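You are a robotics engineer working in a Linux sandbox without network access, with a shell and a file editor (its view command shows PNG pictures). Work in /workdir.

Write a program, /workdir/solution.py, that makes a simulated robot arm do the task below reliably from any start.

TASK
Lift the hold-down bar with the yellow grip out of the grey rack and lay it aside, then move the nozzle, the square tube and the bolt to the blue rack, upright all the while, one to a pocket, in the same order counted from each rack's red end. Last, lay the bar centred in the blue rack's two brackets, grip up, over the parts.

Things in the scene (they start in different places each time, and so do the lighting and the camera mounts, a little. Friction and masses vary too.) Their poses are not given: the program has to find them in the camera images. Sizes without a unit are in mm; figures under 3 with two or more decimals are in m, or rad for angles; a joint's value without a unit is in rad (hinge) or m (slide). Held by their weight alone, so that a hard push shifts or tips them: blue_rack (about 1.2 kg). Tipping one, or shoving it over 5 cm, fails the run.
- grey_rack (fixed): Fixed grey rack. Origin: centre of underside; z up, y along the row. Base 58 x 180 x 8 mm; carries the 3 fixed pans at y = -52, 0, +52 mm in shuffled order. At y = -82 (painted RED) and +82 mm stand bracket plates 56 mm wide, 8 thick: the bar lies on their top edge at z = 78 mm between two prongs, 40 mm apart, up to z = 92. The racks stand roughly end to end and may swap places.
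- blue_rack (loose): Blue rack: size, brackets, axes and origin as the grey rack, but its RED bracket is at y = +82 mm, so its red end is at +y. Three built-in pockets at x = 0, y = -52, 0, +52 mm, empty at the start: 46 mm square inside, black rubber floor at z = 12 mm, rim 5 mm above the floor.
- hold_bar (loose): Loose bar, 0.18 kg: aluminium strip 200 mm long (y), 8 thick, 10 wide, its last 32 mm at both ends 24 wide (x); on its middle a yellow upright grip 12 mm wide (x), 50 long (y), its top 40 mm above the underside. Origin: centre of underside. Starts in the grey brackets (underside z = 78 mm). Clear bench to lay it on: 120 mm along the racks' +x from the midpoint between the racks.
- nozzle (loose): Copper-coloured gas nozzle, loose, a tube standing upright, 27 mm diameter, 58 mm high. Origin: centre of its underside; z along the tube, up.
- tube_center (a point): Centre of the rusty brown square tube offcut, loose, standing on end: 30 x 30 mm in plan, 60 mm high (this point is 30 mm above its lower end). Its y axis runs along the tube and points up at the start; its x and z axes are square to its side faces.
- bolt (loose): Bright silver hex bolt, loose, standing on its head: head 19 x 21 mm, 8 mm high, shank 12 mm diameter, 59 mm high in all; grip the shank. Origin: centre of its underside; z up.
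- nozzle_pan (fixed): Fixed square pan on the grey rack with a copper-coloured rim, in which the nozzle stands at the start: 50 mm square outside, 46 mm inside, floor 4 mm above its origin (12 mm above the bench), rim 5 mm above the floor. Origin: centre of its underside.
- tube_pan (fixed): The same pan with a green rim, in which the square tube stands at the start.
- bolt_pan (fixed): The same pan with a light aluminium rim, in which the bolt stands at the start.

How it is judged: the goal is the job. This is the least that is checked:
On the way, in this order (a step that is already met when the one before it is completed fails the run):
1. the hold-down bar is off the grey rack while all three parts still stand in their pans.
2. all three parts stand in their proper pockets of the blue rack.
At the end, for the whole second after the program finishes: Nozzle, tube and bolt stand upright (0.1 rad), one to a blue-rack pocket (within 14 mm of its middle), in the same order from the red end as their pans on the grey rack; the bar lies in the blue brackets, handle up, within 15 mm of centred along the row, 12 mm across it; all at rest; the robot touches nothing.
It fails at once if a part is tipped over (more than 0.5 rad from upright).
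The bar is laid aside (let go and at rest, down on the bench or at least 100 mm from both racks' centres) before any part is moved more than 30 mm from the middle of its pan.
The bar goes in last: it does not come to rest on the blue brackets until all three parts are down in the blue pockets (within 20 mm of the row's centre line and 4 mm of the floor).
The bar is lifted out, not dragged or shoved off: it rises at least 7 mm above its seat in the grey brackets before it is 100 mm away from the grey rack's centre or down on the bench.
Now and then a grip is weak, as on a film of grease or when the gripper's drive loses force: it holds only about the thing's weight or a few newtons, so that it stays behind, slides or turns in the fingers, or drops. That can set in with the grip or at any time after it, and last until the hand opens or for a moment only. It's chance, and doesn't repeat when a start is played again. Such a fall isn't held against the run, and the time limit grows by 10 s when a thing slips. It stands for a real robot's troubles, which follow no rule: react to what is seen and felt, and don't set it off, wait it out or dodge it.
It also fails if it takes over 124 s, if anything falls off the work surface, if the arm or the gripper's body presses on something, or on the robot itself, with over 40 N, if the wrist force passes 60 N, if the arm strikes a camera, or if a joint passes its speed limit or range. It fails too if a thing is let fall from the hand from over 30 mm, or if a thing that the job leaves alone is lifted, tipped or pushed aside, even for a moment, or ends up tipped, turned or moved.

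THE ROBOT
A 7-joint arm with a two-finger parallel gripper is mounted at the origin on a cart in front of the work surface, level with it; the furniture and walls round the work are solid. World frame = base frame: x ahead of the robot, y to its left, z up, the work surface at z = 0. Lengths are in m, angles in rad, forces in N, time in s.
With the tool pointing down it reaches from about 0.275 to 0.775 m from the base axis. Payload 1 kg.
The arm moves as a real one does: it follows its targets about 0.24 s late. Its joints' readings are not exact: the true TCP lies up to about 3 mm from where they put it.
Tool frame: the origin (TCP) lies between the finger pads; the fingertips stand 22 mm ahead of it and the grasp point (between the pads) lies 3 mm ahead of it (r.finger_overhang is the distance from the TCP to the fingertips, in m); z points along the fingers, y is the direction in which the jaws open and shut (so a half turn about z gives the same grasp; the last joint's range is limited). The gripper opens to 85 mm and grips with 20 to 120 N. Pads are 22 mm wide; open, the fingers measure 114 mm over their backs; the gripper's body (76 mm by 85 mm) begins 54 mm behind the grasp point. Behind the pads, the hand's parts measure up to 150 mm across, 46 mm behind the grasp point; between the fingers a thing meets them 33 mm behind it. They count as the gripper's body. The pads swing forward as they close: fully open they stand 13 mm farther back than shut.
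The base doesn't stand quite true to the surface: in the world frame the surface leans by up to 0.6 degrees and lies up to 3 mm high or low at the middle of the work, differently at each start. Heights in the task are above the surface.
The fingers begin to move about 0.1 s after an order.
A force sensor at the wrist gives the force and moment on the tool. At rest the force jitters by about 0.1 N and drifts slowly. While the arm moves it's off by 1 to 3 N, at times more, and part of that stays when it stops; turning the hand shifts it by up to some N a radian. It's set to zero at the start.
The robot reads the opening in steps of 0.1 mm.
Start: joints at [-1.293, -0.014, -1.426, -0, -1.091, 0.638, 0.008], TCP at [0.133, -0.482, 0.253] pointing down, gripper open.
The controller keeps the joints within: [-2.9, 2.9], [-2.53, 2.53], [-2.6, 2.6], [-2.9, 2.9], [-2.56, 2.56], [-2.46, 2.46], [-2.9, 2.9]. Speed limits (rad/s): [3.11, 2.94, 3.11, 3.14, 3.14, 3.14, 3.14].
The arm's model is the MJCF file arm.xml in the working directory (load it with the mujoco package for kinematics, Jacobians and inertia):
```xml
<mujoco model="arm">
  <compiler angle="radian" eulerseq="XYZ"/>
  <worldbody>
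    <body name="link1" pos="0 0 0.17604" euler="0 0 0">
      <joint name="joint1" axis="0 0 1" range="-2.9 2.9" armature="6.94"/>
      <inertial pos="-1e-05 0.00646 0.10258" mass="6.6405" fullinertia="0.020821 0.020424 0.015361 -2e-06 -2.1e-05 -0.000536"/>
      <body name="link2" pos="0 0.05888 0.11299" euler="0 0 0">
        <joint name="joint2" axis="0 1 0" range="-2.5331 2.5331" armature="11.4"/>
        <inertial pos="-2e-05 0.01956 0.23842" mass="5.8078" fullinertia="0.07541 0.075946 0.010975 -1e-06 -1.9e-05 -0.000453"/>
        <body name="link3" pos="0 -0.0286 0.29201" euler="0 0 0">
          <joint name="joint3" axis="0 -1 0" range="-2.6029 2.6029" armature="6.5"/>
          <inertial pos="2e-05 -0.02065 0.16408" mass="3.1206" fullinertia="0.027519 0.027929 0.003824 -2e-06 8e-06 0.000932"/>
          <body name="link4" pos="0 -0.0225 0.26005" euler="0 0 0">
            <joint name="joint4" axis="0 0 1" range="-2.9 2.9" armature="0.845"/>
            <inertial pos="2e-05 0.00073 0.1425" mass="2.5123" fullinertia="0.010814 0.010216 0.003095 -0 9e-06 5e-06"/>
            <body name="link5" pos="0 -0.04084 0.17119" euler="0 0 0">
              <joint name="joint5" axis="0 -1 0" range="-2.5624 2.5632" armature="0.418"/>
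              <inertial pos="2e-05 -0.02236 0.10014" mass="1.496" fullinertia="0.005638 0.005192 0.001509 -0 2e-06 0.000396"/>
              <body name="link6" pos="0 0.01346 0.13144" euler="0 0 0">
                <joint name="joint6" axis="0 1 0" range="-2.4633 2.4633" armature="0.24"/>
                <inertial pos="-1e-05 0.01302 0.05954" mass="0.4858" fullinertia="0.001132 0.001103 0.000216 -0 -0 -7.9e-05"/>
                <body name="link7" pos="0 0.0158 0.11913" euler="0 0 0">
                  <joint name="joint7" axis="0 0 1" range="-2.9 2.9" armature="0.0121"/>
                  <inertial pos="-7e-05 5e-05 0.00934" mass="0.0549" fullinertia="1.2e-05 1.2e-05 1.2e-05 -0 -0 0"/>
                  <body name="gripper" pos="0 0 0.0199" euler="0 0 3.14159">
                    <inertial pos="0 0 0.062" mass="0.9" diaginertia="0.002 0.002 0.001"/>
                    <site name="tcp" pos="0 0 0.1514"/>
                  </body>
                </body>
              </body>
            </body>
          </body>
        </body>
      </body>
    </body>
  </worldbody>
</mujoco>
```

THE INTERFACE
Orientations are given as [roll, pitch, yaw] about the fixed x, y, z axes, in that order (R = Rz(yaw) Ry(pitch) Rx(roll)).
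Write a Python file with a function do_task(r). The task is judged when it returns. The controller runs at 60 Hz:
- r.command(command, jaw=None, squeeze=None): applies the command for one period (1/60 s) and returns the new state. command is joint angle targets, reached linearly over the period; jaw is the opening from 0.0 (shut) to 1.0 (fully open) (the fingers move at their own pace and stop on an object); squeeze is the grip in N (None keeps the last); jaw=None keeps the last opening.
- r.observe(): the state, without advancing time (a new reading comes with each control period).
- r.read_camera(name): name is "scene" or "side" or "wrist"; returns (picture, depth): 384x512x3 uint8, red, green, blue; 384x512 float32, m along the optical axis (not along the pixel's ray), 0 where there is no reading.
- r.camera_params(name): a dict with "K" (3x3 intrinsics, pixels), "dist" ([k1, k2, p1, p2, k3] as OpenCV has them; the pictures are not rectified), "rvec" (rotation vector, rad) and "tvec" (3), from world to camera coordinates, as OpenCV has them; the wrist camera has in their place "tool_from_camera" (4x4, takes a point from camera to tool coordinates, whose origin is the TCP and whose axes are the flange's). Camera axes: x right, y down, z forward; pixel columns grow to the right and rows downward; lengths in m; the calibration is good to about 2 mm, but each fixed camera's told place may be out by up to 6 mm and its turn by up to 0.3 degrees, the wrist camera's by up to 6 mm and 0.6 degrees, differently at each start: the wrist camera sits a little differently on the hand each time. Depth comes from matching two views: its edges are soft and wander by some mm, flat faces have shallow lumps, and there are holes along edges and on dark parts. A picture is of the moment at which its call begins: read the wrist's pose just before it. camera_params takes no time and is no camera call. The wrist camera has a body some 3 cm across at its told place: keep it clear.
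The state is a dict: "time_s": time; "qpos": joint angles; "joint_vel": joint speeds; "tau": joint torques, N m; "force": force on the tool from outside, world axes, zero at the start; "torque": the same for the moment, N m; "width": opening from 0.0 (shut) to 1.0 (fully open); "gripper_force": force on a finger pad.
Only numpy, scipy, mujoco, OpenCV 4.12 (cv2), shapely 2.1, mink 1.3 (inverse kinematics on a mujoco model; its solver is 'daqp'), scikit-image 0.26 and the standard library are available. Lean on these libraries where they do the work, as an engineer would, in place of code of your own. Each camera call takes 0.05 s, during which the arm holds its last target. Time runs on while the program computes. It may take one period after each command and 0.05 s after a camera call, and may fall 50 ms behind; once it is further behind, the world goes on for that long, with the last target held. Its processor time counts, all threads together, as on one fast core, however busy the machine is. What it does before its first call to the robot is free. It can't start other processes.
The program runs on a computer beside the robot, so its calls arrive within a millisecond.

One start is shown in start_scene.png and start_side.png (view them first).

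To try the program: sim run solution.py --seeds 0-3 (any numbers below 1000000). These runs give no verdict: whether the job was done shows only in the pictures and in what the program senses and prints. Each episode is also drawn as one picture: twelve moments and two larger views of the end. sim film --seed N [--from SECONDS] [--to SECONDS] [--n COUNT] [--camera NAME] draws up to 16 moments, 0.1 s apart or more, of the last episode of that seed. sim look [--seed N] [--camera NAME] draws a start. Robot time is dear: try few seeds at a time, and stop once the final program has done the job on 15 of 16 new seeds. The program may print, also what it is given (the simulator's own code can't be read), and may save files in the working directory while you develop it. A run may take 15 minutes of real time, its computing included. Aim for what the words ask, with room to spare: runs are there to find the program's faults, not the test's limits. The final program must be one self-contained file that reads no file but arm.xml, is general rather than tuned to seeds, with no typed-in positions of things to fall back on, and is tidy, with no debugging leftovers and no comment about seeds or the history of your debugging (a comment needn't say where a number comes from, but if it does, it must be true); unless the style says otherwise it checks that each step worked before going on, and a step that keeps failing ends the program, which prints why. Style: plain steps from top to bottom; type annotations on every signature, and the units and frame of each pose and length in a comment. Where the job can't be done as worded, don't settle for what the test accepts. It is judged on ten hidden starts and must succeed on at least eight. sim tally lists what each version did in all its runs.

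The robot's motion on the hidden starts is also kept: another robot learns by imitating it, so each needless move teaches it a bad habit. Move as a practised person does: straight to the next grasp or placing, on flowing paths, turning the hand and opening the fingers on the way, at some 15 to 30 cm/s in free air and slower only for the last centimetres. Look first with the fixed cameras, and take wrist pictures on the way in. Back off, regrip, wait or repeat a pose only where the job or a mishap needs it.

View /workdir/start_scene.png

View /workdir/start_side.png

```bash
cd /workdir; ls -la; cat arm.xml | head -5; sim --help; sim run --help; nproc; which python python3
```

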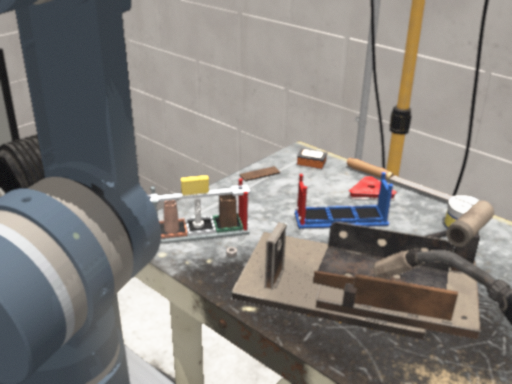

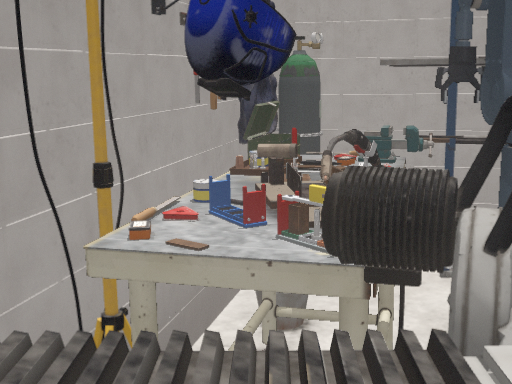

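```text
total 576
drwxr-xr-x  3 agent agent   4096 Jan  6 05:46 .
drwxr-xr-x 23 root  root    4096 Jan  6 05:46 ..
-rw-r--r--  1 agent agent   2422 Jan  1  1970 arm.xml
drwxr-xr-x  2 agent agent   4096 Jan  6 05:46 pics
-rw-r--r--  1 agent agent 263975 Jan  1  1970 start_scene.png
-rw-r--r--  1 agent agent 303167 Jan  1  1970 start_side.png
<mujoco model="arm">
  <compiler angle="radian" eulerseq="XYZ"/>
  <worldbody>
    <body name="link1" pos="0 0 0.17604" euler="0 0 0">
      <joint name="joint1" axis="0 0 1" range="-2.9 2.9" armature="6.94"/>
usage: sim [-h] {run,look,film,tally} ...

positional arguments:
  {run,look,film,tally}

options:
  -h, --help            show this help message and exit
usage: sim run [-h] [--seeds SEEDS] [--film] program

positional arguments:
  program

options:
  -h, --help     show this help message and exit
  --seeds SEEDS
  --film
4
/bin/python
/bin/python3
```

```bash
cd /workdir; sim look --help; sim film --help; mkdir -p dev; cat > dev/grab.py <<'E'
import numpy as np, pickle, time, os
def do_task(r):
    d={}
    d['s']=r.observe()
    for n in ['scene','side','wrist']:
        d[n]=r.read_camera(n); d[n+'_p']=r.camera_params(n)
    print(d['s'], d['scene_p'], d['side_p'], d['wrist_p'], r.finger_overhang, [a for a in dir(r) if a[0]!='_'], os.getcwd())
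    i=0
    while os.path.exists(f'dev/g{i}.pkl'): i+=1
    pickle.dump(d,open(f'dev/g{i}.pkl','wb'))
E
sim run dev/grab.py --seeds 0; ls dev pics; for s in 1 2 3 4 5 6; do sim look --seed $s; done; ls pics
```

```text
usage: sim look [-h] [--seed SEED] [--camera CAMERA]

options:
  -h, --help       show this help message and exit
  --seed SEED
  --camera CAMERA
usage: sim film [-h] [--seed SEED] [--from START] [--to STOP] [--n N]
                [--camera CAMERA]

options:
  -h, --help       show this help message and exit
  --seed SEED
  --from START
  --to STOP
  --n N
  --camera CAMERA
seed 0: ran (1.45 s)
  peaks (forces smoothed over 0.04 s; joint_speed as a share of its limit): {'wrist_N': 0.02, 'joint_speed': 0.0}
  printed:
    {'time_s': 0.0, 'qpos': array([-1.29341455e+00, -1.37597316e-02, -1.42674447e+00,  6.18217696e-05,
           -1.09149292e+00,  6.38361073e-01,  7.62897958e-03]), 'joint_vel': array([-0.00320392, -0.00137779, -0.0033485 , -0.00033961,  0.00177719,
            0.00522383,  0.00077649]), 'tau': array([-6.10416262e-02, -3.51714298e+01,  2.89699943e+01, -1.07479443e+00,
            1.97883606e+00, -5.07969248e-03,  3.97143789e-03]), 'force': array([0., 0., 0.]), 'torque': array([-0.00312309, -0.00202013, -0.00469762]), 'gripper_force': 0.0, 'width': 0.9998477751756438} {'K': array([[575.15204114,   0.        , 261.40264698],
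           [  0.        , 575.15204114, 189.41035881],
           [  0.        ,   0.        ,   1.        ]]), 'dist': array([-0.08187924,  0.        ,  0.        ,  0.        ,  0.        ]), 'rvec': array([ 1.90645571, -0.93969345,  0.50535048]), 'tvec': array([-0.20441645,  0.32093588,  0.67029728])} {'K': array([[622.21205096,   0.        , 259.59365602],
           [  0.        , 622.21205096, 191.39132867],
           [  0.        ,   0.        ,   1.        ]]), 'dist': array([-0.01759883,  0.        ,  0.        ,  0.        ,  0.        ]), 'rvec': array([ 0.26403105, -2.28670417,  1.88550211]), 'tvec': array([0.55388693, 0.06184578, 1.37319018])} {'K': array([[419.35015321,   0.        , 258.50502175],
           [  0.        , 419.35015321, 189.87421118],
           [  0.        ,   0.        ,   1.        ]]), 'dist': array([-0.09055628,  0.        ,  0.        ,  0.        ,  0.        ]), 'tool_from_camera': array([[ 5.97474672e-05, -9.46838847e-01, -3.21708244e-01,
             8.33768877e-02],
           [ 9.99998631e-01,  5.88630796e-04, -1.54671547e-03,
            -3.11969593e-03],
           [ 1.65385768e-03, -3.21707711e-01,  9.46837586e-01,
            -1.21072402e-01],
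           [ 0.00000000e+00,  0.00000000e+00,  0.00000000e+00,
             1.00000000e+00]])} 0.022 ['IKError', 'camera_params', 'command', 'finger_overhang', 'observe', 'read_camera'] /workdir
1 run
dev:
g0.pkl
grab.py

pics:
picture: /workdir/pics/look_1.png
picture: /workdir/pics/look_2.png
picture: /workdir/pics/look_3.png
picture: /workdir/pics/look_4.png
picture: /workdir/pics/look_5.png
picture: /workdir/pics/look_6.png
look_1.png
look_2.png
look_3.png
look_4.png
look_5.png
look_6.png
```

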